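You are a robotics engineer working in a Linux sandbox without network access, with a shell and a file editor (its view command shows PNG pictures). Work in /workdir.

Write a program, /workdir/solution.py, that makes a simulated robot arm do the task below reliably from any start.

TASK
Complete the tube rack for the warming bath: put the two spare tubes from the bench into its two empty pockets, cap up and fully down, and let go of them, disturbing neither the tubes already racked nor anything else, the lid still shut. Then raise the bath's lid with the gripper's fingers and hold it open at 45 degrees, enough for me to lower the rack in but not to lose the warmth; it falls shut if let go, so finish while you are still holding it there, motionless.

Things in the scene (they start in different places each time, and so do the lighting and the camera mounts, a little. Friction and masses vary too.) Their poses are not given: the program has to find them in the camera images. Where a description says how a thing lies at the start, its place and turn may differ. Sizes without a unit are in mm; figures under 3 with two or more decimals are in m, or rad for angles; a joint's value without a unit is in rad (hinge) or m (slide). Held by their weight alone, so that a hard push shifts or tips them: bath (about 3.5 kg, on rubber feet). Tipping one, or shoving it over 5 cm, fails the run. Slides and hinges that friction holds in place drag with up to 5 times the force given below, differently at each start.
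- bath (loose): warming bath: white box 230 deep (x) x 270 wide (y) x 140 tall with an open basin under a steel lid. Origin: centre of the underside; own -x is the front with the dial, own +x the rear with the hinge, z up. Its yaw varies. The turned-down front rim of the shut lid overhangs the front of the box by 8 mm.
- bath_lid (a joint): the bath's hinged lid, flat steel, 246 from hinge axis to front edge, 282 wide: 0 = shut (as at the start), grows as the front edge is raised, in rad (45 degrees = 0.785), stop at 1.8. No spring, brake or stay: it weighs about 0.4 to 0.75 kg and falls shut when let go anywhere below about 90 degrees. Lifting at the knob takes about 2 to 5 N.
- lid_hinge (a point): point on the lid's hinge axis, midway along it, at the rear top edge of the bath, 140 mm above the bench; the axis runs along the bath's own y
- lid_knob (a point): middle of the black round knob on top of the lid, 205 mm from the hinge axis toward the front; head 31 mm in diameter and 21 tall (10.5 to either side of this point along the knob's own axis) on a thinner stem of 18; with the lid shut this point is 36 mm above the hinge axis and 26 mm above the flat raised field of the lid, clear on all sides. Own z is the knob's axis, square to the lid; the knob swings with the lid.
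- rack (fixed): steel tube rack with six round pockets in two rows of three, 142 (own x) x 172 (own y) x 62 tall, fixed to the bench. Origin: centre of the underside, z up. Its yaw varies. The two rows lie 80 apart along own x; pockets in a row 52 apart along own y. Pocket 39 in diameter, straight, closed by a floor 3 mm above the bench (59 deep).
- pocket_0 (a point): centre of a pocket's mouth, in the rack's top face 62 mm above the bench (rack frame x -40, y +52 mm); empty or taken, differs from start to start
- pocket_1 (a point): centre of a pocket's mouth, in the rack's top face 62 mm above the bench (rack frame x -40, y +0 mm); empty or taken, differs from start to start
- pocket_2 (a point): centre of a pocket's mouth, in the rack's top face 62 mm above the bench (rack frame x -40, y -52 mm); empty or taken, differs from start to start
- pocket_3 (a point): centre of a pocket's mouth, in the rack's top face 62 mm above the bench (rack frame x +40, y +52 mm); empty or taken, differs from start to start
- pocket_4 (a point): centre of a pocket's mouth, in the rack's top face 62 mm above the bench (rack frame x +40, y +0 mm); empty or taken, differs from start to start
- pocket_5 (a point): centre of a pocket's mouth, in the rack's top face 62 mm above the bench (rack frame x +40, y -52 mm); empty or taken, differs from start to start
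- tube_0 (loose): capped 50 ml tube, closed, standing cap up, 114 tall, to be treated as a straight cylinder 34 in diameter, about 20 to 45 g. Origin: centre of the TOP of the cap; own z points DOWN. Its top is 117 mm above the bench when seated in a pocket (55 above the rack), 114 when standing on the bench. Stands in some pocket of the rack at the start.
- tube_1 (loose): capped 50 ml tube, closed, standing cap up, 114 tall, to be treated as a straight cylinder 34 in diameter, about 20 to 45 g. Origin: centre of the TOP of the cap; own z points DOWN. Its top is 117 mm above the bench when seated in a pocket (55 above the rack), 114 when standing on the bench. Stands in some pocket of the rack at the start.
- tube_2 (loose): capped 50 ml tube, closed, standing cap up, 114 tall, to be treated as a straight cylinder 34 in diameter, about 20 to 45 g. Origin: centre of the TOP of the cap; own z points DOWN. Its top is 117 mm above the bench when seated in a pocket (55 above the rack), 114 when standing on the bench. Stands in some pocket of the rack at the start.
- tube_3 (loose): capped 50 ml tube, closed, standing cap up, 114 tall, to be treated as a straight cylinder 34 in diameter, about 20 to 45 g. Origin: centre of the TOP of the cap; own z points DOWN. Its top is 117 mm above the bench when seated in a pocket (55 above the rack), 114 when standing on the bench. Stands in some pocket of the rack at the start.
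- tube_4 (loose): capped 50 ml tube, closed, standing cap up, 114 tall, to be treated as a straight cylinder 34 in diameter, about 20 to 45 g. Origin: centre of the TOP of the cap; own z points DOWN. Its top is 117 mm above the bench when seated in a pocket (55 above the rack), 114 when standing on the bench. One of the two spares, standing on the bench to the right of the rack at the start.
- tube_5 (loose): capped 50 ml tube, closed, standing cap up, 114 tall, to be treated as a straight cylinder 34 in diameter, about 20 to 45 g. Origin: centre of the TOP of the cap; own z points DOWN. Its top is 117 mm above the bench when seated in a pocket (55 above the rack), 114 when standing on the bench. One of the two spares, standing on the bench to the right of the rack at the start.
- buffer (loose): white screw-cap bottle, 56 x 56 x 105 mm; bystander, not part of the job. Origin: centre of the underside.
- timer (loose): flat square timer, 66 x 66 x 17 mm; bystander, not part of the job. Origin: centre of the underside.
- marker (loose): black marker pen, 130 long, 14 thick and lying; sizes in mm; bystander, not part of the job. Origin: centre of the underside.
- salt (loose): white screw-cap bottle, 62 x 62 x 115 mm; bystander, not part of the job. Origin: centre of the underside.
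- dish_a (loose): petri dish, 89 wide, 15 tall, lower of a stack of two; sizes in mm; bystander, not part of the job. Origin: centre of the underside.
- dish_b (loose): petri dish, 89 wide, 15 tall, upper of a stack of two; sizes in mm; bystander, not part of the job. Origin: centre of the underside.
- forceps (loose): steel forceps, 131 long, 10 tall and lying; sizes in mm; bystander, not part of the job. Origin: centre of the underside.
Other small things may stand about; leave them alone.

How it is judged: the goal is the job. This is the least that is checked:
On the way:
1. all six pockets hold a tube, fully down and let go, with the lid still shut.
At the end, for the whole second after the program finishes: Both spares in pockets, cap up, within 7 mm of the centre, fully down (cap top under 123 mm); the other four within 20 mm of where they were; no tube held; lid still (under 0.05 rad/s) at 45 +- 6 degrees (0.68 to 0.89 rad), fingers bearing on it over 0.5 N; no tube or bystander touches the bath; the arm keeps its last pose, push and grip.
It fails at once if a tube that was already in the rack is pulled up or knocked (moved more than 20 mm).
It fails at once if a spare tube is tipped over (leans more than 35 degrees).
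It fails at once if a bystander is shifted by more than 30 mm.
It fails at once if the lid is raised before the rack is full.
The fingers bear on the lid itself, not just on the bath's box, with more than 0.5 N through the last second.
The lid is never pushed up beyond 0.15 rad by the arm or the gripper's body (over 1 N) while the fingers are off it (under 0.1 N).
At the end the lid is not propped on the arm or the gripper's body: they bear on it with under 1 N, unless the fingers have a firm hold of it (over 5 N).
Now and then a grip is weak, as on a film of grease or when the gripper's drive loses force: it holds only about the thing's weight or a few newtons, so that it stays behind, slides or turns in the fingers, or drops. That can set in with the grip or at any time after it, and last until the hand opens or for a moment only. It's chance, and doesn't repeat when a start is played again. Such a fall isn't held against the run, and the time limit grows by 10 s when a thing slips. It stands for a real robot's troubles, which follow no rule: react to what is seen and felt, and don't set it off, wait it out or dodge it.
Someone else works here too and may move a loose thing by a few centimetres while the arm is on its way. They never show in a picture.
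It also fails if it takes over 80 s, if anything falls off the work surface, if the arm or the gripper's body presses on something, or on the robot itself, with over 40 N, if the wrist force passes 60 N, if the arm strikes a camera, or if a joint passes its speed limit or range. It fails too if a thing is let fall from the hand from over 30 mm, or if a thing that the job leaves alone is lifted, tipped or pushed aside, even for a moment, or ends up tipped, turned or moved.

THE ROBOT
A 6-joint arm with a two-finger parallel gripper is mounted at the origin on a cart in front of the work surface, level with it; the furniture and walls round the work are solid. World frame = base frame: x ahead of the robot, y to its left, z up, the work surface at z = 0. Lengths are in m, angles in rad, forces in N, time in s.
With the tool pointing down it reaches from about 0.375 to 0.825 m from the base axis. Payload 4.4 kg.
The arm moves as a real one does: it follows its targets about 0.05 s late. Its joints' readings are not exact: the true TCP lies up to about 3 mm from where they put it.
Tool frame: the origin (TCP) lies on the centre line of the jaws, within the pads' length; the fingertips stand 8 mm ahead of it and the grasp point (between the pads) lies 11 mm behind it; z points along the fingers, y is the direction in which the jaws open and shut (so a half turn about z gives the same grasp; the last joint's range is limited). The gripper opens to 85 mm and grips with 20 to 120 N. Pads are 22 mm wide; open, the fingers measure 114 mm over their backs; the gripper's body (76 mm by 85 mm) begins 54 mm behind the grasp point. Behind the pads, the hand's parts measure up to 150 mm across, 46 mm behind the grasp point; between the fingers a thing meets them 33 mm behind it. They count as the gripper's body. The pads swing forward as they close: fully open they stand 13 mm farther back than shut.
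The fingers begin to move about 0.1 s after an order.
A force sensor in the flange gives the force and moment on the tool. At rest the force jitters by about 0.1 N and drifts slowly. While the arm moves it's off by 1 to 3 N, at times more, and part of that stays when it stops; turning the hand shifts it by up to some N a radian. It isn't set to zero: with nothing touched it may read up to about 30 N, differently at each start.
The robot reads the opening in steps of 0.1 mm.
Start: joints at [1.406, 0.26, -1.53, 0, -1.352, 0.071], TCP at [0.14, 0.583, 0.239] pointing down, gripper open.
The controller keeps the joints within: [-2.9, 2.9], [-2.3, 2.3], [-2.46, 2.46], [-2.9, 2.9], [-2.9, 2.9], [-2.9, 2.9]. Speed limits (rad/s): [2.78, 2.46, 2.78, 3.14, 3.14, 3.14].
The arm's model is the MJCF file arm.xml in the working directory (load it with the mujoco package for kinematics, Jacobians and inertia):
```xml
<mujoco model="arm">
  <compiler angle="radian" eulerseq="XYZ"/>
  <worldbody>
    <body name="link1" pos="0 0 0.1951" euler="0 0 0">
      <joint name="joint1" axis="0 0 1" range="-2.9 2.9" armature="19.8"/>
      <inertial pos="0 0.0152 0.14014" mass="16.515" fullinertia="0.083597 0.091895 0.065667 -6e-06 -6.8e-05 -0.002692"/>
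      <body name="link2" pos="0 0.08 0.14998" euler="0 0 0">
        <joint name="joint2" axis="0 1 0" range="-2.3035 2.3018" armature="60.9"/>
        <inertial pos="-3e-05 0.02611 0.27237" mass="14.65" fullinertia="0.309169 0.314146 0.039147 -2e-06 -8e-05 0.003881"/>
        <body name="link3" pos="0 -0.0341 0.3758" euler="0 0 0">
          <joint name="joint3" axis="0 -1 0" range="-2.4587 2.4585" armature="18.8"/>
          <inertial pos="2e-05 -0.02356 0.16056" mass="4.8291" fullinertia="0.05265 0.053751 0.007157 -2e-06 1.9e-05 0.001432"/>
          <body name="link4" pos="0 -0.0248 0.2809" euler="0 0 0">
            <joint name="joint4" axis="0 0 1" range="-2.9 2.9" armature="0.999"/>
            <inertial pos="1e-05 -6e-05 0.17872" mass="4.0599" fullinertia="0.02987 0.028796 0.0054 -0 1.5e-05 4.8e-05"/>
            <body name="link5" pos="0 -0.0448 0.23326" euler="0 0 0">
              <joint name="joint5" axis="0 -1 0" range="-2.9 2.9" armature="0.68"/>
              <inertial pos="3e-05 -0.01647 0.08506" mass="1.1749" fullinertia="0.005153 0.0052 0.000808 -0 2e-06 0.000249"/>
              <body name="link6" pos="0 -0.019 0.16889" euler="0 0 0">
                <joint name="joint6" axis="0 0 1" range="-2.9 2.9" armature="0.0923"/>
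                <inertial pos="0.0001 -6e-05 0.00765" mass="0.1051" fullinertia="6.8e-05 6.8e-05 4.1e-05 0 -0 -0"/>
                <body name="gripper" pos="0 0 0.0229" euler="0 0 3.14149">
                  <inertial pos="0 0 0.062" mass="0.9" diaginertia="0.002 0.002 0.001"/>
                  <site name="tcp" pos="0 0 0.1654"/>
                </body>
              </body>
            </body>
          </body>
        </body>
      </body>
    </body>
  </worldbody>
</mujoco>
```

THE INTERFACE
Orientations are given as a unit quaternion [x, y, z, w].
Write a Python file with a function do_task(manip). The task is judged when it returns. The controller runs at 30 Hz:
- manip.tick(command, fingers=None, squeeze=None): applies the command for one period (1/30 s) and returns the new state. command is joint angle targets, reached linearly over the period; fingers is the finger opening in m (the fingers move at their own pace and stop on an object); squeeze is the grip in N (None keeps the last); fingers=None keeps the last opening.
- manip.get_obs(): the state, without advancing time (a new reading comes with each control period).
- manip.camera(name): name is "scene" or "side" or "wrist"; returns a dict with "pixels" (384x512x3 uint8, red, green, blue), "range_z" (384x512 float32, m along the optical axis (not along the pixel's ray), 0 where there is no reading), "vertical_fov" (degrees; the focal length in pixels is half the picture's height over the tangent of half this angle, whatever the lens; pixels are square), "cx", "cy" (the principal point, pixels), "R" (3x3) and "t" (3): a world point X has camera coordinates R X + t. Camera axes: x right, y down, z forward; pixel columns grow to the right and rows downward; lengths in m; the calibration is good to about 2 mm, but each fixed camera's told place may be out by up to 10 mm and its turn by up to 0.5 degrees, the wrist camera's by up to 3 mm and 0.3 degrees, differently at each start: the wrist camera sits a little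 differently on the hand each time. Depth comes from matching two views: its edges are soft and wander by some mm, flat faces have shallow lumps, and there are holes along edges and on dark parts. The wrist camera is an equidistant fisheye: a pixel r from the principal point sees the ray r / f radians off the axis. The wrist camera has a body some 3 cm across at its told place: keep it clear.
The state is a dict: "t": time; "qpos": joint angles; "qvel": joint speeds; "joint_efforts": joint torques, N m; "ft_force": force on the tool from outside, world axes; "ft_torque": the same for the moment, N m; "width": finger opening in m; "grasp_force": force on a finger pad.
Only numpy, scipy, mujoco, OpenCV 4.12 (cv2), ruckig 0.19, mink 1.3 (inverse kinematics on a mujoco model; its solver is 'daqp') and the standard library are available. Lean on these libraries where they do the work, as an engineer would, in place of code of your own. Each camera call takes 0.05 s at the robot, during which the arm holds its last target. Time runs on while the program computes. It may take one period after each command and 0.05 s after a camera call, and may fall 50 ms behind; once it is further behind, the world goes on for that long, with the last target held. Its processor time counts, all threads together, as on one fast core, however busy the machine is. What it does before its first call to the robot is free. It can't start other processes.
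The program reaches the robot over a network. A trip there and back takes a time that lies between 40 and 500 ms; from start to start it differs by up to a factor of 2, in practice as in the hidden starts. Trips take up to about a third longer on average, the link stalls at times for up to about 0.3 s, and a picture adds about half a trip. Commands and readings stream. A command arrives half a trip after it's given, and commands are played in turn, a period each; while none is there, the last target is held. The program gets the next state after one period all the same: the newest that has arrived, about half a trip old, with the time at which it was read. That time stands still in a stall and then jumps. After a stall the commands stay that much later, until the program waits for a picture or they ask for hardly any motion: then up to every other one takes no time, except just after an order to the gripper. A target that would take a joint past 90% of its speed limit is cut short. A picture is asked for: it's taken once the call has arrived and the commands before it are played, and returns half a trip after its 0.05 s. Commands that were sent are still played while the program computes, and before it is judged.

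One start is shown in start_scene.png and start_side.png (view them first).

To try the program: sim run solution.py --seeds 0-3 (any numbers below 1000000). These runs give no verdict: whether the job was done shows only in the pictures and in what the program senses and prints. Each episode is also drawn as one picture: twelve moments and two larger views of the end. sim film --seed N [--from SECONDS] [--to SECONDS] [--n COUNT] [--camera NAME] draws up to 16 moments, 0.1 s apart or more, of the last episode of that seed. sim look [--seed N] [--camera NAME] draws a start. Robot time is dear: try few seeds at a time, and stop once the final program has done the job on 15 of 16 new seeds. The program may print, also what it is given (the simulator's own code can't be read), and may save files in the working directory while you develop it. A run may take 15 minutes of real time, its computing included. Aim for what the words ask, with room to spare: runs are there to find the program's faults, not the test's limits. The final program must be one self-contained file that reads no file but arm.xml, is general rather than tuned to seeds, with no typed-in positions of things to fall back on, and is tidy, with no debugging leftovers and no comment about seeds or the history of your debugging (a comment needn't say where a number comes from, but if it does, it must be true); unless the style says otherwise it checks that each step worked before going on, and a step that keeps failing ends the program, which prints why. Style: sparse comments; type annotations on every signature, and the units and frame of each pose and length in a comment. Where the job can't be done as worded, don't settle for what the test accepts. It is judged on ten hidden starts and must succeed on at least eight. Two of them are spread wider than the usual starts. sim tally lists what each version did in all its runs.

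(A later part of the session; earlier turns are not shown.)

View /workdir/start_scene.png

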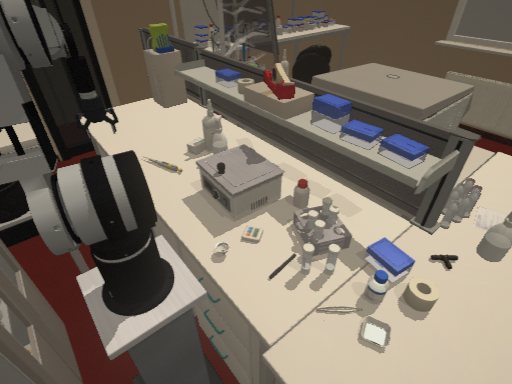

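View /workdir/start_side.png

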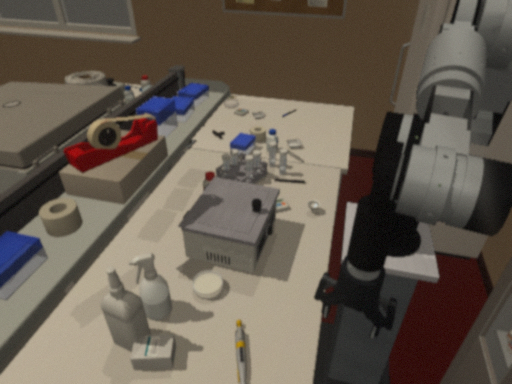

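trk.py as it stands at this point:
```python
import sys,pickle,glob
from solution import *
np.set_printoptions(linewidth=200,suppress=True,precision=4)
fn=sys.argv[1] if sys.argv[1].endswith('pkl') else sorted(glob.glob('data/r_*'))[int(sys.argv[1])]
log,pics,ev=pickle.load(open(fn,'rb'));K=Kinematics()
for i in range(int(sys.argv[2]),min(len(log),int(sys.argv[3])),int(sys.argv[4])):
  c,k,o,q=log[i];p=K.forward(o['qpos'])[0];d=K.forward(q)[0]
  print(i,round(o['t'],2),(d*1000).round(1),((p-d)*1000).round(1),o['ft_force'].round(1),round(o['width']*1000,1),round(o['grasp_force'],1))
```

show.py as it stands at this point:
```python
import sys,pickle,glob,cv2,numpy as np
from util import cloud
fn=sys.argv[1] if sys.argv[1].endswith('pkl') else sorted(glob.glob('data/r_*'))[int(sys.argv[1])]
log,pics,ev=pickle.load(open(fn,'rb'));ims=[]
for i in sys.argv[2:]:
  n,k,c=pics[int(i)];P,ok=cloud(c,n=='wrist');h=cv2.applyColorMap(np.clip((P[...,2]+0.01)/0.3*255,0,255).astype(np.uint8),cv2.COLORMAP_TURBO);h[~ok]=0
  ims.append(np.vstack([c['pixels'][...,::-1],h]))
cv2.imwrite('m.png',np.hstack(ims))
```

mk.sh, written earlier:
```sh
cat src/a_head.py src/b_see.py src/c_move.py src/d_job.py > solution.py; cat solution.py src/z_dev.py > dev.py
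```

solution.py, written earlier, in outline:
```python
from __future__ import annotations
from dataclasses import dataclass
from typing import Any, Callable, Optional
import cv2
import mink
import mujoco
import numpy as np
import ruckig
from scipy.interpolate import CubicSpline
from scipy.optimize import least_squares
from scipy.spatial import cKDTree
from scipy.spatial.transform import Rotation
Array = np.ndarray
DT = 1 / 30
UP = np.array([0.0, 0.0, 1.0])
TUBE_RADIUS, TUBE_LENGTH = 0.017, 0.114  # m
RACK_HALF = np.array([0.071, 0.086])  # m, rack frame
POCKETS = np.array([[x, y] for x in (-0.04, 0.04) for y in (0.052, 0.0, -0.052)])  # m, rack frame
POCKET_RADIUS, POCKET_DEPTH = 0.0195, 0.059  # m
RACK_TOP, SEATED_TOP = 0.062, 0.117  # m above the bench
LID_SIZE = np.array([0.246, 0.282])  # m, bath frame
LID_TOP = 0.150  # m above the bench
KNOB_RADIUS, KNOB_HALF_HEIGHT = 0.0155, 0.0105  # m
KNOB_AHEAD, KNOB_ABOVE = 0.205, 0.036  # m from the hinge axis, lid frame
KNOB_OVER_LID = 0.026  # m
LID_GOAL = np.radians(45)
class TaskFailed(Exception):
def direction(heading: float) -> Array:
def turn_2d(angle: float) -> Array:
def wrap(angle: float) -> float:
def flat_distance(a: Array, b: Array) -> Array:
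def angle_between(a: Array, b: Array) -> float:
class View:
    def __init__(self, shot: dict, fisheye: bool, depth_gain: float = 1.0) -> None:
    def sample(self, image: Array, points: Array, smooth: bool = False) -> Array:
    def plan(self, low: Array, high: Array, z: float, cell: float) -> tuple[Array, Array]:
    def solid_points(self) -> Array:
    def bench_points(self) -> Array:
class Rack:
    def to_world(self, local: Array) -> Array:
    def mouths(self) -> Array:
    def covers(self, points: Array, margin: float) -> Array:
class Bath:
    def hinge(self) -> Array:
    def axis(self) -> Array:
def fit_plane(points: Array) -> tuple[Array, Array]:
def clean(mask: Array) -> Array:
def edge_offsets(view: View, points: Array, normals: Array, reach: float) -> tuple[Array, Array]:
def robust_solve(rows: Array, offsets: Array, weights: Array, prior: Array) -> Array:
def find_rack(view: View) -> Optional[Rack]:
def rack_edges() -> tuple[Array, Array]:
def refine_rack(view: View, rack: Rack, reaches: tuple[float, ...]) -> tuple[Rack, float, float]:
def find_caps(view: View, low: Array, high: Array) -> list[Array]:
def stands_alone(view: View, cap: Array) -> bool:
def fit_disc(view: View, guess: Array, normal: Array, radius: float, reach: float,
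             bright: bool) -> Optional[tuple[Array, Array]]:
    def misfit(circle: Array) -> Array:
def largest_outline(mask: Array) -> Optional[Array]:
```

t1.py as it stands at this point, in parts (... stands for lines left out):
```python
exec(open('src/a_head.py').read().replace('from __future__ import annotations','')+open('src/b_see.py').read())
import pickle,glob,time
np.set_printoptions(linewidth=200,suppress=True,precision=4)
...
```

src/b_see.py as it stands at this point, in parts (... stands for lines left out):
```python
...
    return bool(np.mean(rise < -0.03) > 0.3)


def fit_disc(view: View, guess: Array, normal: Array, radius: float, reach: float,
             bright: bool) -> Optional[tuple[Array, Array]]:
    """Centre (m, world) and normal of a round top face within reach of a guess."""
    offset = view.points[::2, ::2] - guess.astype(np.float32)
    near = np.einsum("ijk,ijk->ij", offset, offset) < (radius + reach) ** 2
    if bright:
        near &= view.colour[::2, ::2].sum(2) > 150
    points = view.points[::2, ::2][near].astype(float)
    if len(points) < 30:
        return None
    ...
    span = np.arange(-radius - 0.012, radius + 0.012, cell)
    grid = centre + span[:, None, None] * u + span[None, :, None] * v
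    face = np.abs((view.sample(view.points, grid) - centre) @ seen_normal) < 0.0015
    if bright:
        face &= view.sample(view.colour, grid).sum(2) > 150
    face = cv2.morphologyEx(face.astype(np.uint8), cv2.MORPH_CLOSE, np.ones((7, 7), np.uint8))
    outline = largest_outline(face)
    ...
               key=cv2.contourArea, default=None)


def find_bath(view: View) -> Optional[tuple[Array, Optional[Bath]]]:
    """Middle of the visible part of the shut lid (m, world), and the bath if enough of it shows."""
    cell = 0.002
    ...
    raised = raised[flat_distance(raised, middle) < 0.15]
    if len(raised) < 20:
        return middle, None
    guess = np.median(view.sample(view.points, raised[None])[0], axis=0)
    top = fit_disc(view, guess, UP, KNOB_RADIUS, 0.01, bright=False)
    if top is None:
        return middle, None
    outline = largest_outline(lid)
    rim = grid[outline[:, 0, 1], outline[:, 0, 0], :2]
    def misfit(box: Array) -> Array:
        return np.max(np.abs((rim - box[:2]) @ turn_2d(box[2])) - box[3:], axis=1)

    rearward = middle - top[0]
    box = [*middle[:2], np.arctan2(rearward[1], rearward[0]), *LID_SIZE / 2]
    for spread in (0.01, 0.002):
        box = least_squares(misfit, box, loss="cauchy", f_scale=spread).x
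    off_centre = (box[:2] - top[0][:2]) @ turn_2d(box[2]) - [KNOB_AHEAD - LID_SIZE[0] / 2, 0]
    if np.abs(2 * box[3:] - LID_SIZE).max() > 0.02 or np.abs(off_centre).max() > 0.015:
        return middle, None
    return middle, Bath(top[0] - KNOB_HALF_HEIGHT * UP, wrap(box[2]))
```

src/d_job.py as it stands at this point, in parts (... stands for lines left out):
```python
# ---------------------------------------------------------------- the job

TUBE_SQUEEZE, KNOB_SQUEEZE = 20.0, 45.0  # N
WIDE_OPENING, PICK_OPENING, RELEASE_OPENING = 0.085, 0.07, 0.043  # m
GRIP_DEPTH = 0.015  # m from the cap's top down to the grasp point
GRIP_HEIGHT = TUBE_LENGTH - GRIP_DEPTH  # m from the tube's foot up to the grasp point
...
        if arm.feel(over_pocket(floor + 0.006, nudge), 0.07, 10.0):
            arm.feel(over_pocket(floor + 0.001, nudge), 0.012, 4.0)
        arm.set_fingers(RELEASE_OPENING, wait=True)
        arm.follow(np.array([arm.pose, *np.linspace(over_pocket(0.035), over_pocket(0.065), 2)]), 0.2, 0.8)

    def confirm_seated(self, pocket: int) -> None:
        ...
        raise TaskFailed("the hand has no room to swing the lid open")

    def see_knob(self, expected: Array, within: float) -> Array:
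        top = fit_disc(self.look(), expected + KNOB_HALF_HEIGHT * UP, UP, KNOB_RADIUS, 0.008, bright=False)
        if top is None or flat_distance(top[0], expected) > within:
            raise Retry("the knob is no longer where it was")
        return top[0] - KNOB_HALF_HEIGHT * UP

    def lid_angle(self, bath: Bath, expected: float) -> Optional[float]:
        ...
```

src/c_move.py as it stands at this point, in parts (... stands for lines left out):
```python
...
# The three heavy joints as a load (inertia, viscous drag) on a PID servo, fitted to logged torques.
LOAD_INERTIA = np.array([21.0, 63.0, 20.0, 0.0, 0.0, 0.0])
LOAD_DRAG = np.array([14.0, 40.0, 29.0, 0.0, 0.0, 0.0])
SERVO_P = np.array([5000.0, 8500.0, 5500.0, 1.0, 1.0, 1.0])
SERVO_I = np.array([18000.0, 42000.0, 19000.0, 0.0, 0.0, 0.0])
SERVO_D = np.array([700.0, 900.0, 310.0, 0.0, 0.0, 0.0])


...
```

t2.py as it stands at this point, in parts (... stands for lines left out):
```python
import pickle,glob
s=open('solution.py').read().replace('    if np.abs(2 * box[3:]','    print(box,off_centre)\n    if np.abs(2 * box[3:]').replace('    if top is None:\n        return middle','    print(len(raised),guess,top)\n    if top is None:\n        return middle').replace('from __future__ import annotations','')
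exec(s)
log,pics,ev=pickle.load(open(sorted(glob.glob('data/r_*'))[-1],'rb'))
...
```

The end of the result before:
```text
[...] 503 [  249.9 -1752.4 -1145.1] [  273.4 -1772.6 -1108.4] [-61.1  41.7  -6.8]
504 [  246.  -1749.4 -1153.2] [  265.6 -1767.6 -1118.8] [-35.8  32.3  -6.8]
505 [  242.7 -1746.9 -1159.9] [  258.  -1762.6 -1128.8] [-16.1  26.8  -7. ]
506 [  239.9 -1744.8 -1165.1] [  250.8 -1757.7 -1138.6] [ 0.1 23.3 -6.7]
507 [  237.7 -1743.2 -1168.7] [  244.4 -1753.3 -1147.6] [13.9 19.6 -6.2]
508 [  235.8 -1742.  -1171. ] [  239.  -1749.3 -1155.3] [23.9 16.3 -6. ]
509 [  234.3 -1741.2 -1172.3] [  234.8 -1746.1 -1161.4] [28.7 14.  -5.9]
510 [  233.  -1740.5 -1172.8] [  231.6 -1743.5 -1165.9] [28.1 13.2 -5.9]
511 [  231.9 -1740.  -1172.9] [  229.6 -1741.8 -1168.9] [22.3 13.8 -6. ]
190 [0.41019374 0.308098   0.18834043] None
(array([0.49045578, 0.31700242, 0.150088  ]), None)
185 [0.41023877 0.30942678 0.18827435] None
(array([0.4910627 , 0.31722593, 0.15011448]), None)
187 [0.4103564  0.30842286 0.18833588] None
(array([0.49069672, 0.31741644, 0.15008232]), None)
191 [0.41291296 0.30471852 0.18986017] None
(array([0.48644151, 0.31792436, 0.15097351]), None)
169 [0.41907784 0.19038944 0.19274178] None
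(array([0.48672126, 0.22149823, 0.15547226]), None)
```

```bash
cd /workdir; cat > t3.py <<'E'
from solution import *
import pickle,glob
log,pics,ev=pickle.load(open(sorted(glob.glob('data/r_*'))[-1],'rb'))
ims=[]
for c,g in [(pics[-1][2],(0.41,0.308,0.187))]+[(pickle.load(open(fn,'rb'))[1]['wrist'],g) for fn,g in zip(sorted(glob.glob('data/p1*')),((0.419,0.19,0.192),(0.413,0.305,0.189)))]:
  v=View(c,True);g=np.array(g);grid,r=v.plan(g-0.03,g+0.03,g[2],0.00015)
  h=cv2.applyColorMap(np.clip(np.nan_to_num(r+0.008)/0.012*255,0,255).astype(np.uint8),cv2.COLORMAP_TURBO);h[np.isnan(r)]=0
  ims.append(np.vstack([np.clip(v.sample(v.colour,grid,True)*1.8,0,255).astype(np.uint8)[:400,:400,::-1],h[:400,:400]]))
cv2.imwrite('m.png',np.hstack(ims))
E
python t3.py
```

View /workdir/m.png

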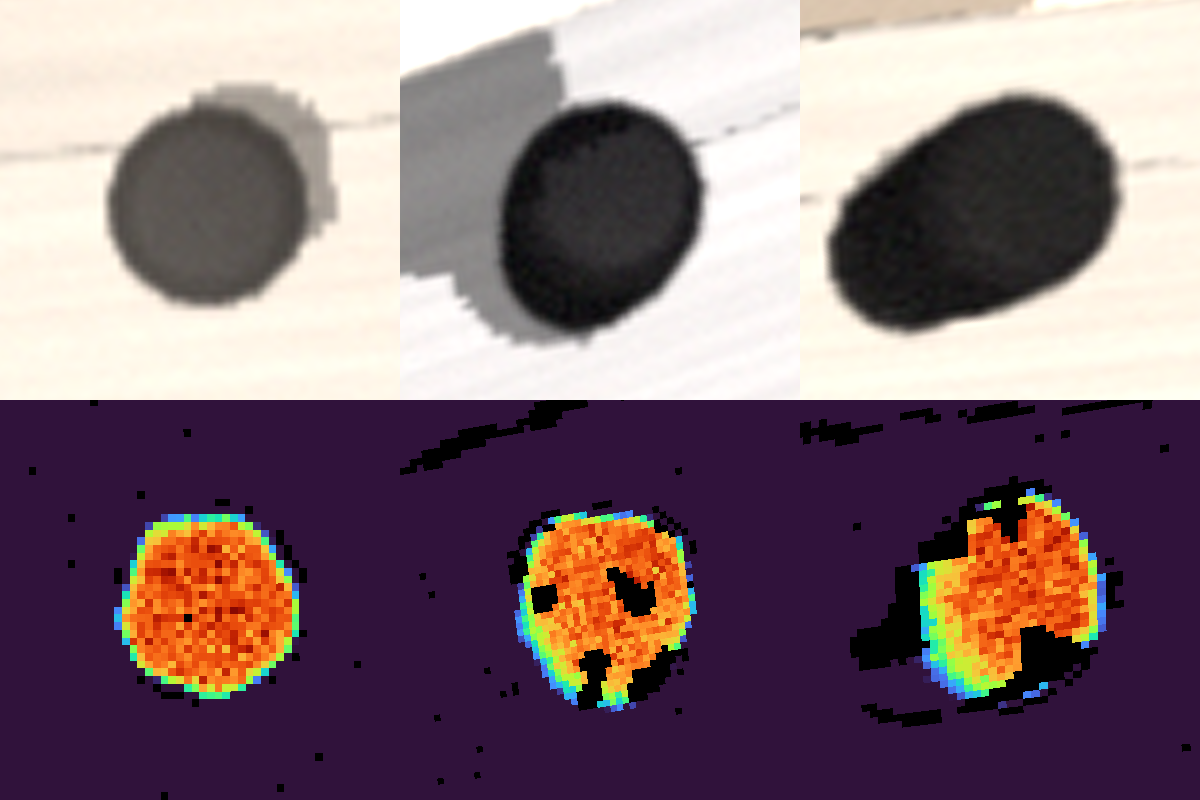

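```bash
cd /workdir; python - <<'E'
s=open('src/b_see.py').read()
s=s.replace('''def find_bath(''','''def find_knob(view: View, guess: Array) -> Optional[Array]:
    """Middle (m, world) of the shut lid's knob near a guess, from its dark outline over the lid."""
    cell = 0.001
    grid, rise = view.plan(guess - 0.055, guess + 0.055, guess[2], cell)
    on_lid = np.abs(rise + KNOB_OVER_LID) < 0.012
    if on_lid.mean() < 0.2:
        return None
    z = guess[2] + np.percentile(rise[on_lid], 70) + KNOB_OVER_LID
    grid, rise = view.plan(guess - 0.055, guess + 0.055, z, cell)
    light = view.sample(view.colour, grid).sum(2)
    mask = (light < 0.65 * np.nanpercentile(light[on_lid], 80)) & ~(rise < -0.018) & ~(rise > 0.018)
    mask = cv2.morphologyEx(clean(mask), cv2.MORPH_OPEN, cv2.getStructuringElement(cv2.MORPH_ELLIPSE, (21, 21)))
    count, labels = cv2.connectedComponents(mask)
    blobs = [grid[labels == label] for label in range(1, count)]
    knobs = [blob.mean(0) for blob in blobs if 0.6 < len(blob) * cell ** 2 / (np.pi * KNOB_RADIUS ** 2) < 2.0]
    return min(knobs, key=lambda knob: flat_distance(knob, guess), default=None)


def find_bath(''')
s=s.replace('''    guess = np.median(view.sample(view.points, raised[None])[0], axis=0)
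    top = fit_disc(view, guess, UP, KNOB_RADIUS, 0.01, bright=False)
    if top is None:
''','''    knob = find_knob(view, np.median(view.sample(view.points, raised[None])[0], axis=0) - KNOB_HALF_HEIGHT * UP)
    if knob is None:
''').replace('middle - top[0]','middle - knob').replace('top[0][:2]) @','knob[:2]) @').replace('Bath(top[0] - KNOB_HALF_HEIGHT * UP, wrap','Bath(knob, wrap')
s=s.replace('''def fit_disc(view: View, guess: Array, normal: Array, radius: float, reach: float,
             bright: bool) -> Optional[tuple[Array, Array]]:
    """Centre (m, world) and normal of a round top face within reach of a guess."""
''','''def fit_cap(view: View, guess: Array, normal: Array, reach: float) -> Optional[tuple[Array, Array]]:
    """Centre (m, world) and normal of the top of a tube's cap within reach (m) of a guess."""
    radius, light = TUBE_RADIUS, view.colour.sum(2) > 150
''').replace('''    if bright:
        near &= view.colour[::2, ::2].sum(2) > 150
    points = view.points[::2, ::2][near]''','''    points = view.points[::2, ::2][near & light[::2, ::2]]''').replace('''    if bright:
        face &= view.sample(view.colour, grid).sum(2) > 150
''','''    face &= view.sample(light.astype(np.float32), grid) > 0.5
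''')
open('src/b_see.py','w').write(s)
s=open('src/d_job.py').read()
s=s.replace('''        top = fit_disc(self.look(), expected + KNOB_HALF_HEIGHT * UP, UP, KNOB_RADIUS, 0.008, bright=False)
        if top is None or flat_distance(top[0], expected) > within:
            raise Retry("the knob is no longer where it was")
        return top[0] - KNOB_HALF_HEIGHT * UP''','''        knob = find_knob(self.look(), expected)
        if knob is None or flat_distance(knob, expected) > within:
            raise Retry("the knob is no longer where it was")
        return knob''')
import re
s=re.sub(r',\s+TUBE_RADIUS, (0\.\d+), bright=True',r', \1',s).replace('fit_disc','fit_cap')
s=s.replace("0.085, 0.07, 0.043","0.085, 0.07, 0.044")
s=s.replace("arm.follow(np.array([arm.pose, *np.linspace(over_pocket(0.035), over_pocket(0.065), 2)]), 0.2, 0.8)","arm.straight(shifted(arm.pose, 0.06 * UP), 0.12, 0.25)")
open('src/d_job.py','w').write(s)
s=open('src/c_move.py').read()
s=s.replace('5000.0, 8500.0, 5500.0','5800.0, 8000.0, 4900.0').replace('18000.0, 42000.0, 19000.0','23000.0, 32000.0, 19000.0').replace('700.0, 900.0, 310.0','470.0, 630.0, 265.0')
open('src/c_move.py','w').write(s)
E
sh mk.sh; sed -i 's/print(len(raised),guess,top)/pass/' t2.py; python t2.py && sim run dev.py --seeds 0,2
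```

```text
[0.49053935 0.316739   0.09942378 0.1180809  0.13503728] [-0.00120534 -0.00067714]
(array([0.49045578, 0.31700242, 0.150088  ]), Bath(knob=array([0.41007648, 0.30939311, 0.17704322]), yaw=np.float64(0.09942377818336601)))
[0.49106677 0.31701765 0.10559712 0.11765284 0.13541908] [-0.00122387 -0.00042341]
(array([0.4910627 , 0.31722593, 0.15011448]), Bath(knob=array([0.41069595, 0.30892481, 0.17696128]), yaw=np.float64(0.10559711699333363)))
[0.49084531 0.31729686 0.10250821 0.11787609 0.13519763] [-0.00151248  0.00017222]
(array([0.49069672, 0.31741644, 0.15008232]), Bath(knob=array([0.41079793, 0.30888935, 0.17694218]), yaw=np.float64(0.10250821105690333)))
[0.48595454 0.31496348 0.09329021 0.11188773 0.13673122] [-0.00712535 -0.00132989]
(array([0.48644151, 0.31792436, 0.15097351]), None)
[0.49313445 0.2189525  0.35076717 0.11672937 0.13388477] [-1.51239046e-03 -3.91308428e-05]
(array([0.48672126, 0.22149823, 0.15547226]), Bath(knob=array([0.41753434, 0.19133223, 0.18168577]), yaw=np.float64(0.3507671692647669)))
seed 0: ran (50.02 s, 0.25 s of it while the program computed)
  peaks (forces smoothed over 0.04 s; joint_speed as a share of its limit): {'wrist_N': 28.17, 'joint_speed': 0.6}
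  printed:
    3.6 [93,3] survey rack [ 636.3 -153.9   63.1] -3.8 racked [1, 2, 3, 4] spares [[492.9, -253.8, 115.4], [400.1, -350.6, 115.5]] gain 1.0072
    3.6 [93,3] plan_transfer mouth [ 672.8 -208.5   63.1] [48. 48. 34.] [-24.9   1.7  -0. ]
    8.9 [228,6] pick [  8.5   0.  -12.5] err 1.0 slip 3.0
    10.3 [262,7] recheck [  8.5  -0.2 -12.4] False F 24
    11.2 [283,8] recheck [  8.3  -0.1 -12.5] False F 24
    11.2 [283,8] see_rack True [ 637.6 -156.5   64.3] -4.05
    13.1 [337,9] recheck [  8.3  -0.  -12.4] False F 24
    13.1 [337,9] see_rack True [ 638.  -157.4   64.1] -4.02
    19.9 [533,10] confirm_seated [-1.4  1.8 54.8]
    19.9 [533,10] plan_transfer mouth [ 601.8 -102.7   64.1] [54. 55.  0.] [-0.  0. -0.]
    24.1 [643,13] pick [  0.1  -0.  -15.1] err 1.0 slip 2.8
    25.5 [678,14] recheck [ -0.   -0.  -15.1] False F 22
    26.9 [716,15] recheck [  0.2  -0.1 -15.1] False F 22
    26.9 [716,15] see_rack True [ 637.5 -155.    64.3] -4.22
    28.9 [763,16] recheck [ -0.    0.1 -15.1] False F 22
    28.9 [763,16] see_rack True [ 637.9 -155.5   63.7] -4.10
    33.6 [900,16] feel TOUCH at [ 601.6 -100.7  104.5]
    35.2 [948,17] confirm_seated [ 0.2 -0.3 55.7]
    37.8 [1019,18] survey_bath [415.8 193.7 178.2] 20.2
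    37.8 [1019,18] plan_lid [20.  8.]
    39.6 [1067,19] see_knob [416.8 192.9 178.5]
    41.2 [1108,20] see_knob [416.8 192.7 178.4]
    45.3 [1225,20] swing True
    46.3 [1257,21] lid_angle 43.20568547844874
    47.4 [1284,21] swing True
    48.5 [1316,22] lid_angle 44.86211488864088
    holding the lid at 44.9 degrees
    end 48.4833 data/r_1799219622630.pkl
seed 2: ran (55.24 s, 0.14 s of it while the program computed)
  peaks (forces smoothed over 0.04 s; joint_speed as a share of its limit): {'wrist_N': 26.46, 'joint_speed': 0.62}; upsets: ['tube_4 was moved 19 mm at 4.9 s']
  printed:
    3.5 [92,3] survey rack [544.7 -90.4  62. ] -6.8 racked [1, 2, 3, 4] spares [[501.8, -282.9, 114.1], [619.4, -311.9, 114.1]] gain 0.9963
    3.5 [92,3] plan_transfer mouth [ 578.3 -146.7   62. ] [-64. -69.   0.] [-0.  0. -0.]
    trying again: the tube is no longer where it was
    9.3 [251,5] survey rack [544.7 -90.4  62. ] -6.8 racked [1, 2, 3, 4] spares [[517.6, -291.5, 114.1], [619.0, -311.1, 113.8]] gain 0.9963
    9.3 [251,5] plan_transfer mouth [ 578.3 -146.7   62. ] [-64. -69.   0.] [-0.  0. -0.]
    14.2 [383,8] pick [  0.8   0.  -15.7] err 0.7 slip 2.3
    15.5 [417,9] recheck [  0.8   0.1 -15.8] False F 5
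    17.0 [455,10] recheck [  1.    0.3 -15.8] False F 5
    17.0 [455,10] see_rack True [545.7 -86.9  62.6] -7.05
    18.7 [503,11] recheck [  1.    0.3 -15.8] False F 5
    18.7 [503,11] see_rack True [546.8 -86.6  62.6] -7.10
    25.0 [687,12] confirm_seated [-0.5  0.1 55.3]
    25.0 [687,12] plan_transfer mouth [513.5 -30.1  62.6] [58. 42.  0.] [-0.  0. -0.]
    29.5 [806,15] pick [  0.7  -0.  -15.9] err 0.4 slip 2.2
    30.8 [840,16] recheck [  0.7   0.  -15.9] False F 22
    32.8 [894,17] recheck [  0.8   0.1 -15.9] False F 22
    32.8 [894,17] see_rack True [545.5 -89.2  62.7] -7.05
    34.5 [940,18] recheck [  0.7   0.  -15.9] False F 22
    34.5 [940,18] see_rack True [545.3 -89.5  62.6] -6.99
    41.2 [1136,19] confirm_seated [ 0.4 -0.9 55.5]
    43.5 [1201,20] survey_bath [414.3 307.7 176.3] -19.2
    43.5 [1201,20] plan_lid [-19.   8.]
    44.9 [1239,21] see_knob [415.1 309.5 176.5]
    46.5 [1280,22] see_knob [415.1 309.3 176.5]
    50.5 [1396,22] swing True
    51.6 [1428,23] lid_angle 42.93658847681002
    52.7 [1456,23] swing True
    53.7 [1488,24] lid_angle 44.82247379136591
    holding the lid at 44.8 degrees
    end 53.7417 data/r_1799219628544.pkl
seed 0 drawn, picture: /workdir/pics/film_7_0.png
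seed 2 drawn, picture: /workdir/pics/film_7_2.png
2 run
```

View /workdir/pics/film_7_0.png

```bash
cd /workdir; python trk.py -2 870 915 2;  python trk.py -2 1120 1320 5; echo; python trk.py -1 370 690 8;python trk.py -1 1290 1490 8; python show.py -2 8 9 20 22
```

View /workdir/m.png

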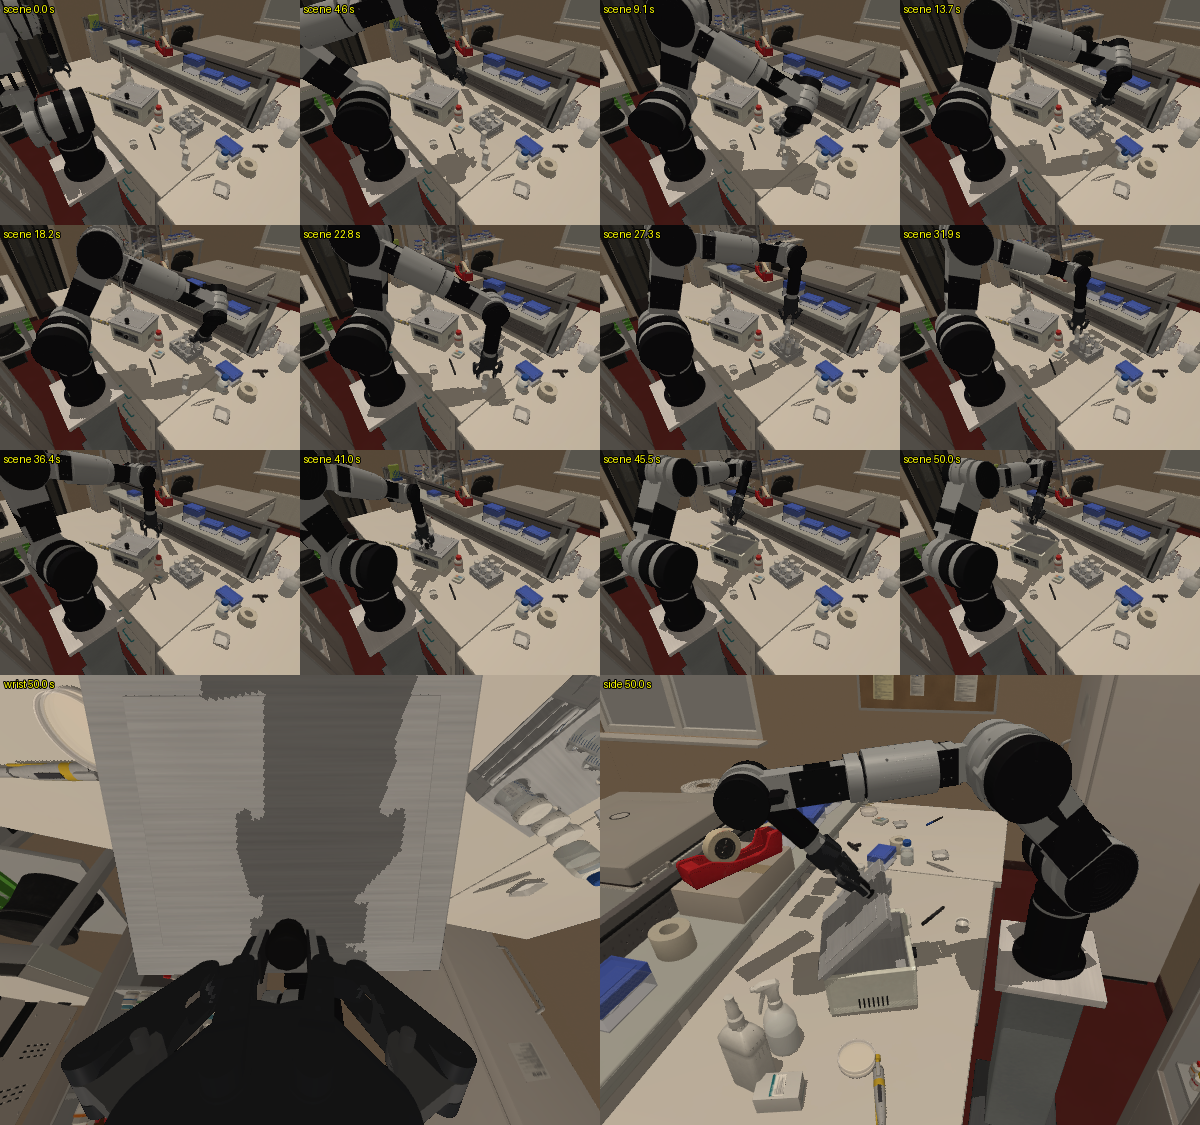

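```text
870 32.67 [ 601.6 -100.7  109.5] [-0.2 -0.1 -0.4] [  8.2   9.2 -18. ] 33.4 22.2
872 32.74 [ 601.6 -100.7  109.5] [-0.2 -0.1 -0.4] [  8.2   9.5 -17.9] 33.4 22.2
874 32.81 [ 601.6 -100.7  109.5] [-0.2 -0.1 -0.4] [  8.2   9.5 -17.9] 33.4 22.2
876 32.88 [ 601.6 -100.7  109.5] [-0.2 -0.1 -0.4] [  8.2   9.2 -17.8] 33.4 22.2
878 32.94 [ 601.6 -100.7  109.4] [-0.2 -0.1 -0.3] [  8.    9.4 -17.9] 33.4 22.2
880 33.01 [ 601.6 -100.7  109. ] [-0.2 -0.1  0.2] [  7.8   9.2 -17.9] 33.4 22.2
882 33.08 [ 601.6 -100.7  108.2] [-0.2 -0.1  1. ] [  8.3   9.3 -17.8] 33.4 22.2
884 33.14 [ 601.6 -100.7  107.4] [-0.2 -0.1  1.7] [  8.1   9.3 -17.9] 33.4 22.2
886 33.21 [ 601.6 -100.7  106.7] [ 0.4 -0.2  2.5] [  8.8   9.7 -17.7] 33.4 22.2
888 33.27 [ 601.6 -100.7  105.9] [ 0.8 -0.2  2.9] [  8.8   9.6 -17.8] 33.4 22.2
890 33.34 [ 601.6 -100.7  105.1] [ 0.9 -0.2  2.9] [  8.7   9.4 -17.5] 33.4 22.2
892 33.41 [ 601.6 -100.7  104.7] [ 0.4 -0.2  2. ] [  8.4   9.6 -18. ] 33.4 22.2
894 33.48 [ 601.6 -100.7  104.6] [-0.1 -0.1  0.8] [  8.1  10.  -18.1] 33.4 22.2
896 33.54 [ 601.6 -100.7  104.5] [-0.4 -0.1 -0.1] [  7.8   9.7 -18.2] 33.4 22.2
898 33.61 [ 601.6 -100.7  104.5] [-0.4 -0.1 -0.5] [  8.2   9.8 -15.1] 33.4 22.5
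900 33.67 [ 601.6 -100.7  104.5] [-0.4 -0.1 -0.5] [  8.4   9.8 -13.6] 33.4 22.6
902 33.74 [ 601.6 -100.7  104.5] [-0.4 -0.1 -0.5] [  8.    9.6 -14. ] 33.4 22.6
904 33.81 [ 601.6 -100.7  104.5] [-0.4 -0.1 -0.5] [  8.2   9.9 -13.7] 33.4 22.6
906 33.88 [ 601.6 -100.7  104.5] [-0.4 -0.1 -0.5] [  7.9   9.7 -18.3] 35.8 0.0
908 33.94 [ 601.6 -100.7  104.5] [-0.4 -0.1 -0.5] [  7.9   9.8 -17.9] 43.6 0.0
910 34.01 [ 601.6 -100.7  104.6] [-0.4 -0.1 -0.5] [  8.1   9.5 -18. ] 44.0 0.0
912 34.08 [ 601.6 -100.7  104.9] [-0.4 -0.1 -0.8] [  8.    9.8 -18. ] 44.0 0.0
914 34.14 [ 601.6 -100.7  105.8] [-0.4 -0.1 -1.8] [  8.    9.5 -17.9] 44.0 0.0
1120 41.79 [416.8 192.9 181.5] [-0.2  0.3 -0.3] [ 10.9   6.5 -16.6] 35.6 0.0
1125 41.96 [416.8 192.9 181.5] [-0.  -0.1 -0.2] [ 3.7 -1.   1.3] 29.6 42.9
1130 42.12 [416.8 192.9 181.5] [-0.  -0.1 -0.2] [ 3.8 -0.8  1.2] 29.6 42.9
1135 42.29 [416.9 193.  182.1] [-0.1 -0.1 -0.7] [ 3.8 -0.8  1.3] 29.6 42.9
1140 42.46 [417.5 193.2 185. ] [-0.7 -0.4 -3.8] [0.8 1.7 8.7] 29.6 43.6
1145 42.62 [418.9 194.  190.7] [-2.4 -2.5 -8. ] [ 17.1  15.3 -21.4] 29.5 44.9
1150 42.79 [421.5 195.2 199.1] [ -3.8  -3.3 -10.8] [ 15.2  12.1 -21.3] 29.5 45.1
1155 42.96 [425.  196.7 209.8] [ -5.3  -4.  -13.2] [ 10.7  10.5 -21.1] 29.5 45.2
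1160 43.12 [429.3 198.5 221.1] [ -6.4  -4.5 -13.7] [  3.6   8.1 -18.7] 29.5 45.5
1165 43.29 [434.  200.4 232.1] [ -7.2  -4.9 -14. ] [ -2.7   2.6 -14.8] 29.5 45.7
1170 43.46 [439.2 202.4 242.9] [ -8.   -5.2 -13.9] [ -4.6   2.8 -14.6] 29.5 45.8
1175 43.62 [445.  204.6 253.3] [ -8.4  -5.4 -13.2] [ -4.6   2.1 -12.8] 29.5 45.9
1180 43.79 [451.4 206.9 263.4] [ -8.7  -5.5 -12.5] [ -4.4   1.4 -11.7] 29.5 45.9
1185 43.96 [458.3 209.5 273.1] [ -9.   -5.7 -12. ] [ -4.1   1.  -11.4] 29.5 45.9
1190 44.12 [465.7 212.3 282.3] [ -9.3  -5.8 -11.3] [ -3.8   1.3 -10.8] 29.5 45.9
1195 44.29 [473.6 215.2 291. ] [ -9.5  -5.9 -10.6] [ -3.6   0.9 -10.4] 29.5 46.0
1200 44.46 [481.9 218.3 299.2] [-9.7 -6.  -9.8] [ -3.9   1.  -10.3] 29.5 46.0
1205 44.62 [489.5 221.1 305.9] [-8.6 -5.6 -8.2] [-2.7 -2.8 -7.3] 29.5 46.0
1210 44.79 [495.2 223.2 310.5] [-6.  -4.7 -7.4] [-2.2 -3.2 -7.2] 29.5 46.0
1215 44.96 [498.8 224.5 313.3] [-4.  -4.  -6.5] [-1.6 -3.5 -6.4] 29.5 46.0
1220 45.12 [500.3 225.1 314.3] [-1.8 -3.2 -4.8] [-2.3 -4.8 -5.1] 29.5 46.1
1225 45.29 [500.4 225.1 314.4] [-0.5 -2.7 -3.9] [-2.1 -4.2 -5.4] 29.5 46.1
1230 45.46 [500.4 225.1 314.4] [-0.7 -2.8 -3.8] [-2.5 -4.4 -4.7] 29.5 46.1
1235 45.62 [500.4 225.1 314.4] [-0.7 -2.8 -3.8] [-2.4 -4.6 -4.6] 29.5 46.1
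1240 45.79 [500.4 225.1 314.4] [-0.7 -2.8 -3.8] [-2.4 -4.4 -4.7] 29.5 46.1
1245 45.96 [500.4 225.1 314.4] [-0.7 -2.8 -3.7] [-2.1 -4.5 -5. ] 29.5 46.1
1250 46.12 [500.4 225.1 314.4] [-0.7 -2.8 -3.8] [-2.5 -4.6 -4.5] 29.5 46.1
1255 46.29 [500.4 225.1 314.4] [-0.7 -2.8 -3.8] [-2.4 -4.5 -4.8] 29.5 46.1
1260 46.65 [500.4 225.1 314.4] [-0.7 -2.8 -3.8] [-2.5 -4.6 -4.5] 29.5 46.1
1265 46.82 [500.6 225.2 314.6] [-0.9 -2.9 -3.9] [-2.4 -4.3 -4.7] 29.5 46.1
1270 46.98 [502.2 225.8 315.7] [-2.9 -3.7 -4.1] [-2.7 -1.2 -6.1] 29.5 46.0
1275 47.15 [504.5 226.6 317.3] [-4.  -3.8 -1.5] [-1.2 -4.4 -6.1] 29.5 45.9
1280 47.32 [505.5 227.  317.9] [-1.7 -3.1 -1.9] [-2.2 -4.8 -2.8] 29.5 46.2
1285 47.48 [505.5 227.  318. ] [-0.5 -2.7 -3.9] [-1.9 -5.  -3.8] 29.5 46.2
1290 47.65 [505.5 227.  318. ] [-0.5 -2.7 -3.9] [-2.2 -5.3 -3.1] 29.5 46.2
1295 47.82 [505.5 227.  318. ] [-0.5 -2.7 -3.9] [-2.  -5.3 -3.2] 29.5 46.2
1300 47.98 [505.5 227.  318. ] [-0.5 -2.7 -3.9] [-2.  -5.5 -3.4] 29.5 46.2
1305 48.15 [505.5 227.  318. ] [-0.5 -2.7 -3.9] [-2.1 -5.4 -3.1] 29.5 46.2
1310 48.32 [505.5 227.  318. ] [-0.5 -2.7 -3.9] [-2.2 -5.4 -3.4] 29.5 46.2
1315 48.48 [505.5 227.  318. ] [-0.5 -2.7 -3.8] [-1.9 -5.2 -3.3] 29.5 46.2

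370 13.82 [ 520.1 -292.8   99.9] [-0.4  0.2 -0.7] [ -3.9  -4.2 -15.5] 67.6 0.0
378 14.09 [ 520.1 -292.8   99.9] [-0.7  0.3 -0.9] [ -4.1  -4.  -13.9] 33.5 23.8
386 14.53 [ 520.1 -292.8  101.1] [-0.7  0.3 -2.2] [ -3.8  -3.5 -15.6] 33.9 4.9
394 14.79 [ 520.1 -292.8  140.5] [ -3.1   1.5 -31.5] [ -5.3  -3.5 -16.8] 33.9 4.9
402 15.06 [ 520.1 -292.8  217.7] [ -2.4   1.2 -39.6] [ -4.5  -4.4 -14.9] 33.9 4.9
410 15.32 [ 520.1 -292.8  249.4] [-1.2  0.6 -8.6] [ -4.6  -2.8 -13.7] 33.9 4.9
418 15.76 [ 520.2 -292.6  249.9] [-0.  -0.2  1.3] [ -4.2  -3.  -15.2] 33.9 4.9
426 16.02 [ 531.4 -256.9  249.6] [ -7.7 -30.    2.2] [ -3.9  -5.5 -15.2] 33.9 4.9
434 16.29 [ 551.1 -146.7  248.7] [ -6.8 -59.    1.6] [ -2.6  -3.5 -15.6] 33.9 4.9
442 16.56 [552.2 -78.5 248.2] [  1.1 -23.6   1.9] [ -3.9  -3.8 -15.6] 33.9 4.9
450 16.82 [552.  -74.6 248.2] [ 0.7 -0.2  1.7] [ -4.6  -3.7 -15.5] 33.9 4.9
458 17.26 [552.7 -76.  247.7] [-0.7  1.9  0.6] [ -4.   -3.3 -15.6] 33.9 4.9
466 17.52 [ 569.  -114.3  235.4] [-12.5  27.2   7.6] [ -5.1  -1.5 -15.3] 33.9 4.9
474 17.79 [ 578.7 -142.3  226.8] [-3.   7.1  1.3] [ -4.2  -4.7 -16.1] 33.9 4.9
482 18.06 [ 578.8 -142.4  224.2] [-0.8  0.3  1.1] [ -4.2  -3.1 -15.7] 33.9 4.9
490 18.32 [ 578.8 -142.4  201.1] [ 5.2 -0.7 18.7] [ -3.   -3.2 -14. ] 33.9 4.9
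498 18.59 [ 578.8 -142.4  188.9] [-0.   0.2  1.6] [ -4.3  -3.1 -16.7] 33.9 4.9
506 19.02 [ 578.8 -142.4  188.5] [-0.2  0.2 -0.7] [ -3.9  -3.6 -15.3] 33.9 4.9
514 19.29 [ 579.2 -142.3  178.7] [ 0.5 -0.1  7.6] [ -3.8  -3.7 -15. ] 33.9 4.9
522 19.56 [ 579.7 -142.1  166.1] [-0.1 -0.3  5.1] [ -3.8  -3.3 -16.1] 33.9 4.9
530 19.82 [ 579.8 -142.1  164.7] [-0.3 -0.3 -0.8] [ -3.7  -3.5 -15.3] 33.9 4.9
538 20.09 [ 579.8 -142.1  164. ] [-0.3 -0.3 -0. ] [ -3.8  -3.5 -15.3] 33.9 4.9
546 20.35 [ 579.8 -142.1  161.4] [ 0.3 -0.4  2. ] [ -3.8  -3.7 -15.7] 33.9 4.9
554 20.62 [ 579.8 -142.1  158.8] [ 0.  -0.3  1.8] [ -3.8  -3.1 -15.7] 33.9 4.9
562 20.89 [ 579.8 -142.1  156.7] [-0.2 -0.3  0.3] [ -4.1  -3.6 -15.6] 33.9 4.9
570 21.16 [ 579.8 -142.1  156.7] [-0.1 -0.3 -0.1] [ -4.   -3.1 -15.6] 33.9 4.9
578 21.43 [ 579.8 -142.1  154.1] [-0.1 -0.3  2.5] [ -4.   -3.2 -15.3] 33.9 4.9
586 21.69 [ 579.8 -142.1  136.9] [ 0.  -0.3  8.6] [ -4.5  -3.6 -14.4] 33.9 4.9
594 21.96 [ 579.8 -142.1  118.4] [-0.3 -0.3  7.8] [ -3.9  -4.3 -15.3] 33.9 4.9
602 22.23 [ 579.8 -142.1  107.8] [0.2 0.3 2.2] [ -3.7  -3.5 -15.6] 33.9 4.9
610 22.49 [ 579.8 -142.1  107.7] [-0.1  0.3 -0.4] [ -3.9  -3.7 -15.1] 33.9 4.9
618 22.76 [ 579.8 -142.1  107.2] [-0.1  0.3  0.2] [ -3.9  -3.7 -15.3] 33.9 4.9
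626 23.02 [ 579.8 -142.1  104.1] [1.  0.1 2.6] [ -4.2  -3.5 -14.8] 33.9 4.9
634 23.29 [ 579.8 -142.1  102.7] [-0.3  0.4 -0.4] [ -4.2  -3.5 -15. ] 33.9 4.9
642 23.56 [ 579.8 -142.1  102.7] [-0.3  0.4 -0.6] [ -4.1  -3.6 -15.2] 33.9 4.9
650 23.82 [ 579.8 -142.1  102.9] [-0.3  0.4 -0.7] [ -4.3  -3.3 -15.1] 44.0 0.0
658 24.09 [ 579.8 -142.1  110.9] [-0.3  0.4 -8.7] [ -4.4  -3.1 -15.2] 44.0 0.0
666 24.36 [ 579.8 -142.1  134.4] [ -3.1   0.8 -17.7] [ -5.1  -3.5 -15.6] 44.0 0.0
674 24.62 [ 579.8 -142.1  156.4] [ -0.1   0.3 -12.2] [ -3.4  -3.7 -15.6] 44.0 0.0
682 24.89 [ 579.8 -142.1  162.7] [ 0.  -0.1 -1.8] [ -3.4  -3.5 -15.2] 44.0 0.0
1290 47.01 [415.1 309.5 179.5] [-0.   0.  -0.2] [ -2.9  -4.5 -15.5] 43.1 0.0
1298 47.27 [415.1 309.5 179.5] [-0.  -0.  -0.1] [-12.3  -8.5   0.6] 29.6 43.2
1306 47.54 [415.2 309.5 180.1] [-0.1  0.  -0.7] [-12.4  -8.6   0.5] 29.6 43.2
1314 47.81 [416.5 309.1 186.2] [-1.9  0.3 -6.6] [ 10.5  -4.2 -21.9] 29.5 45.0
1322 48.08 [420.6 308.2 199.2] [ -5.1   0.2 -10.7] [  1.   -1.4 -20.6] 29.5 45.3
1330 48.34 [426.7 306.3 217. ] [ -6.5   0.7 -11.7] [-15.1   0.1 -15. ] 29.5 45.8
1338 48.61 [434.3 303.7 234.8] [ -7.5   1.2 -11.4] [-18.3   1.3 -13.5] 29.5 45.9
1346 48.87 [443.4 300.7 251.7] [ -8.5   1.6 -11.4] [-19.   -0.6 -10.6] 29.5 45.9
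1354 49.14 [453.9 297.  267.6] [ -8.9   1.8 -10.3] [-18.4  -0.2  -8.7] 29.5 46.0
1362 49.41 [465.8 292.9 282.4] [-9.5  2.2 -9.5] [-17.6  -2.5  -6.8] 29.5 46.0
1370 49.67 [478.9 288.4 296. ] [-10.    2.4  -8.7] [-18.2  -2.7  -4.8] 29.5 46.1
1378 49.94 [490.7 284.2 306.3] [-8.2  1.9 -6.8] [-18.6  -7.3  -1.4] 29.5 46.2
1386 50.21 [497.6 281.8 311.6] [-5.1  0.9 -5.6] [-19.  -10.2   0.4] 29.5 46.3
1394 50.48 [499.1 281.2 312.8] [-2.5  0.1 -3.6] [-19.6 -11.2   0.9] 29.5 46.3
1402 50.74 [499.1 281.2 312.8] [-2.5  0.1 -3.4] [-19.6 -11.    1.4] 29.5 46.3
1410 51.01 [499.1 281.2 312.8] [-2.5  0.1 -3.4] [-19.9 -11.1   1.4] 29.5 46.3
1418 51.27 [499.1 281.2 312.8] [-2.5  0.1 -3.4] [-19.6 -11.1   1.4] 29.5 46.3
1426 51.54 [499.1 281.2 312.8] [-2.5  0.1 -3.4] [-19.6 -11.    1.4] 29.5 46.3
1434 51.98 [499.2 281.2 312.9] [-2.5  0.1 -3.4] [-19.6 -10.9   1.2] 29.5 46.3
1442 52.24 [501.5 280.4 314.5] [-5.4  1.1 -3.4] [-18.9  -7.9   1.3] 29.5 46.2
1450 52.51 [504.8 279.2 316.8] [-4.2  0.8 -1.9] [-20.3 -11.3   3.3] 29.5 46.4
1458 52.77 [505.1 279.2 316.9] [-2.4  0.1 -3.5] [-20.3 -12.    2.7] 29.5 46.4
1466 53.04 [505.1 279.2 316.9] [-2.5  0.1 -3.5] [-19.9 -12.3   2.4] 29.5 46.4
1474 53.31 [505.1 279.2 316.9] [-2.5  0.1 -3.5] [-19.8 -12.3   2.4] 29.5 46.4
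1482 53.58 [505.1 279.2 316.9] [-2.5  0.1 -3.5] [-19.9 -12.    2.6] 29.5 46.4
```

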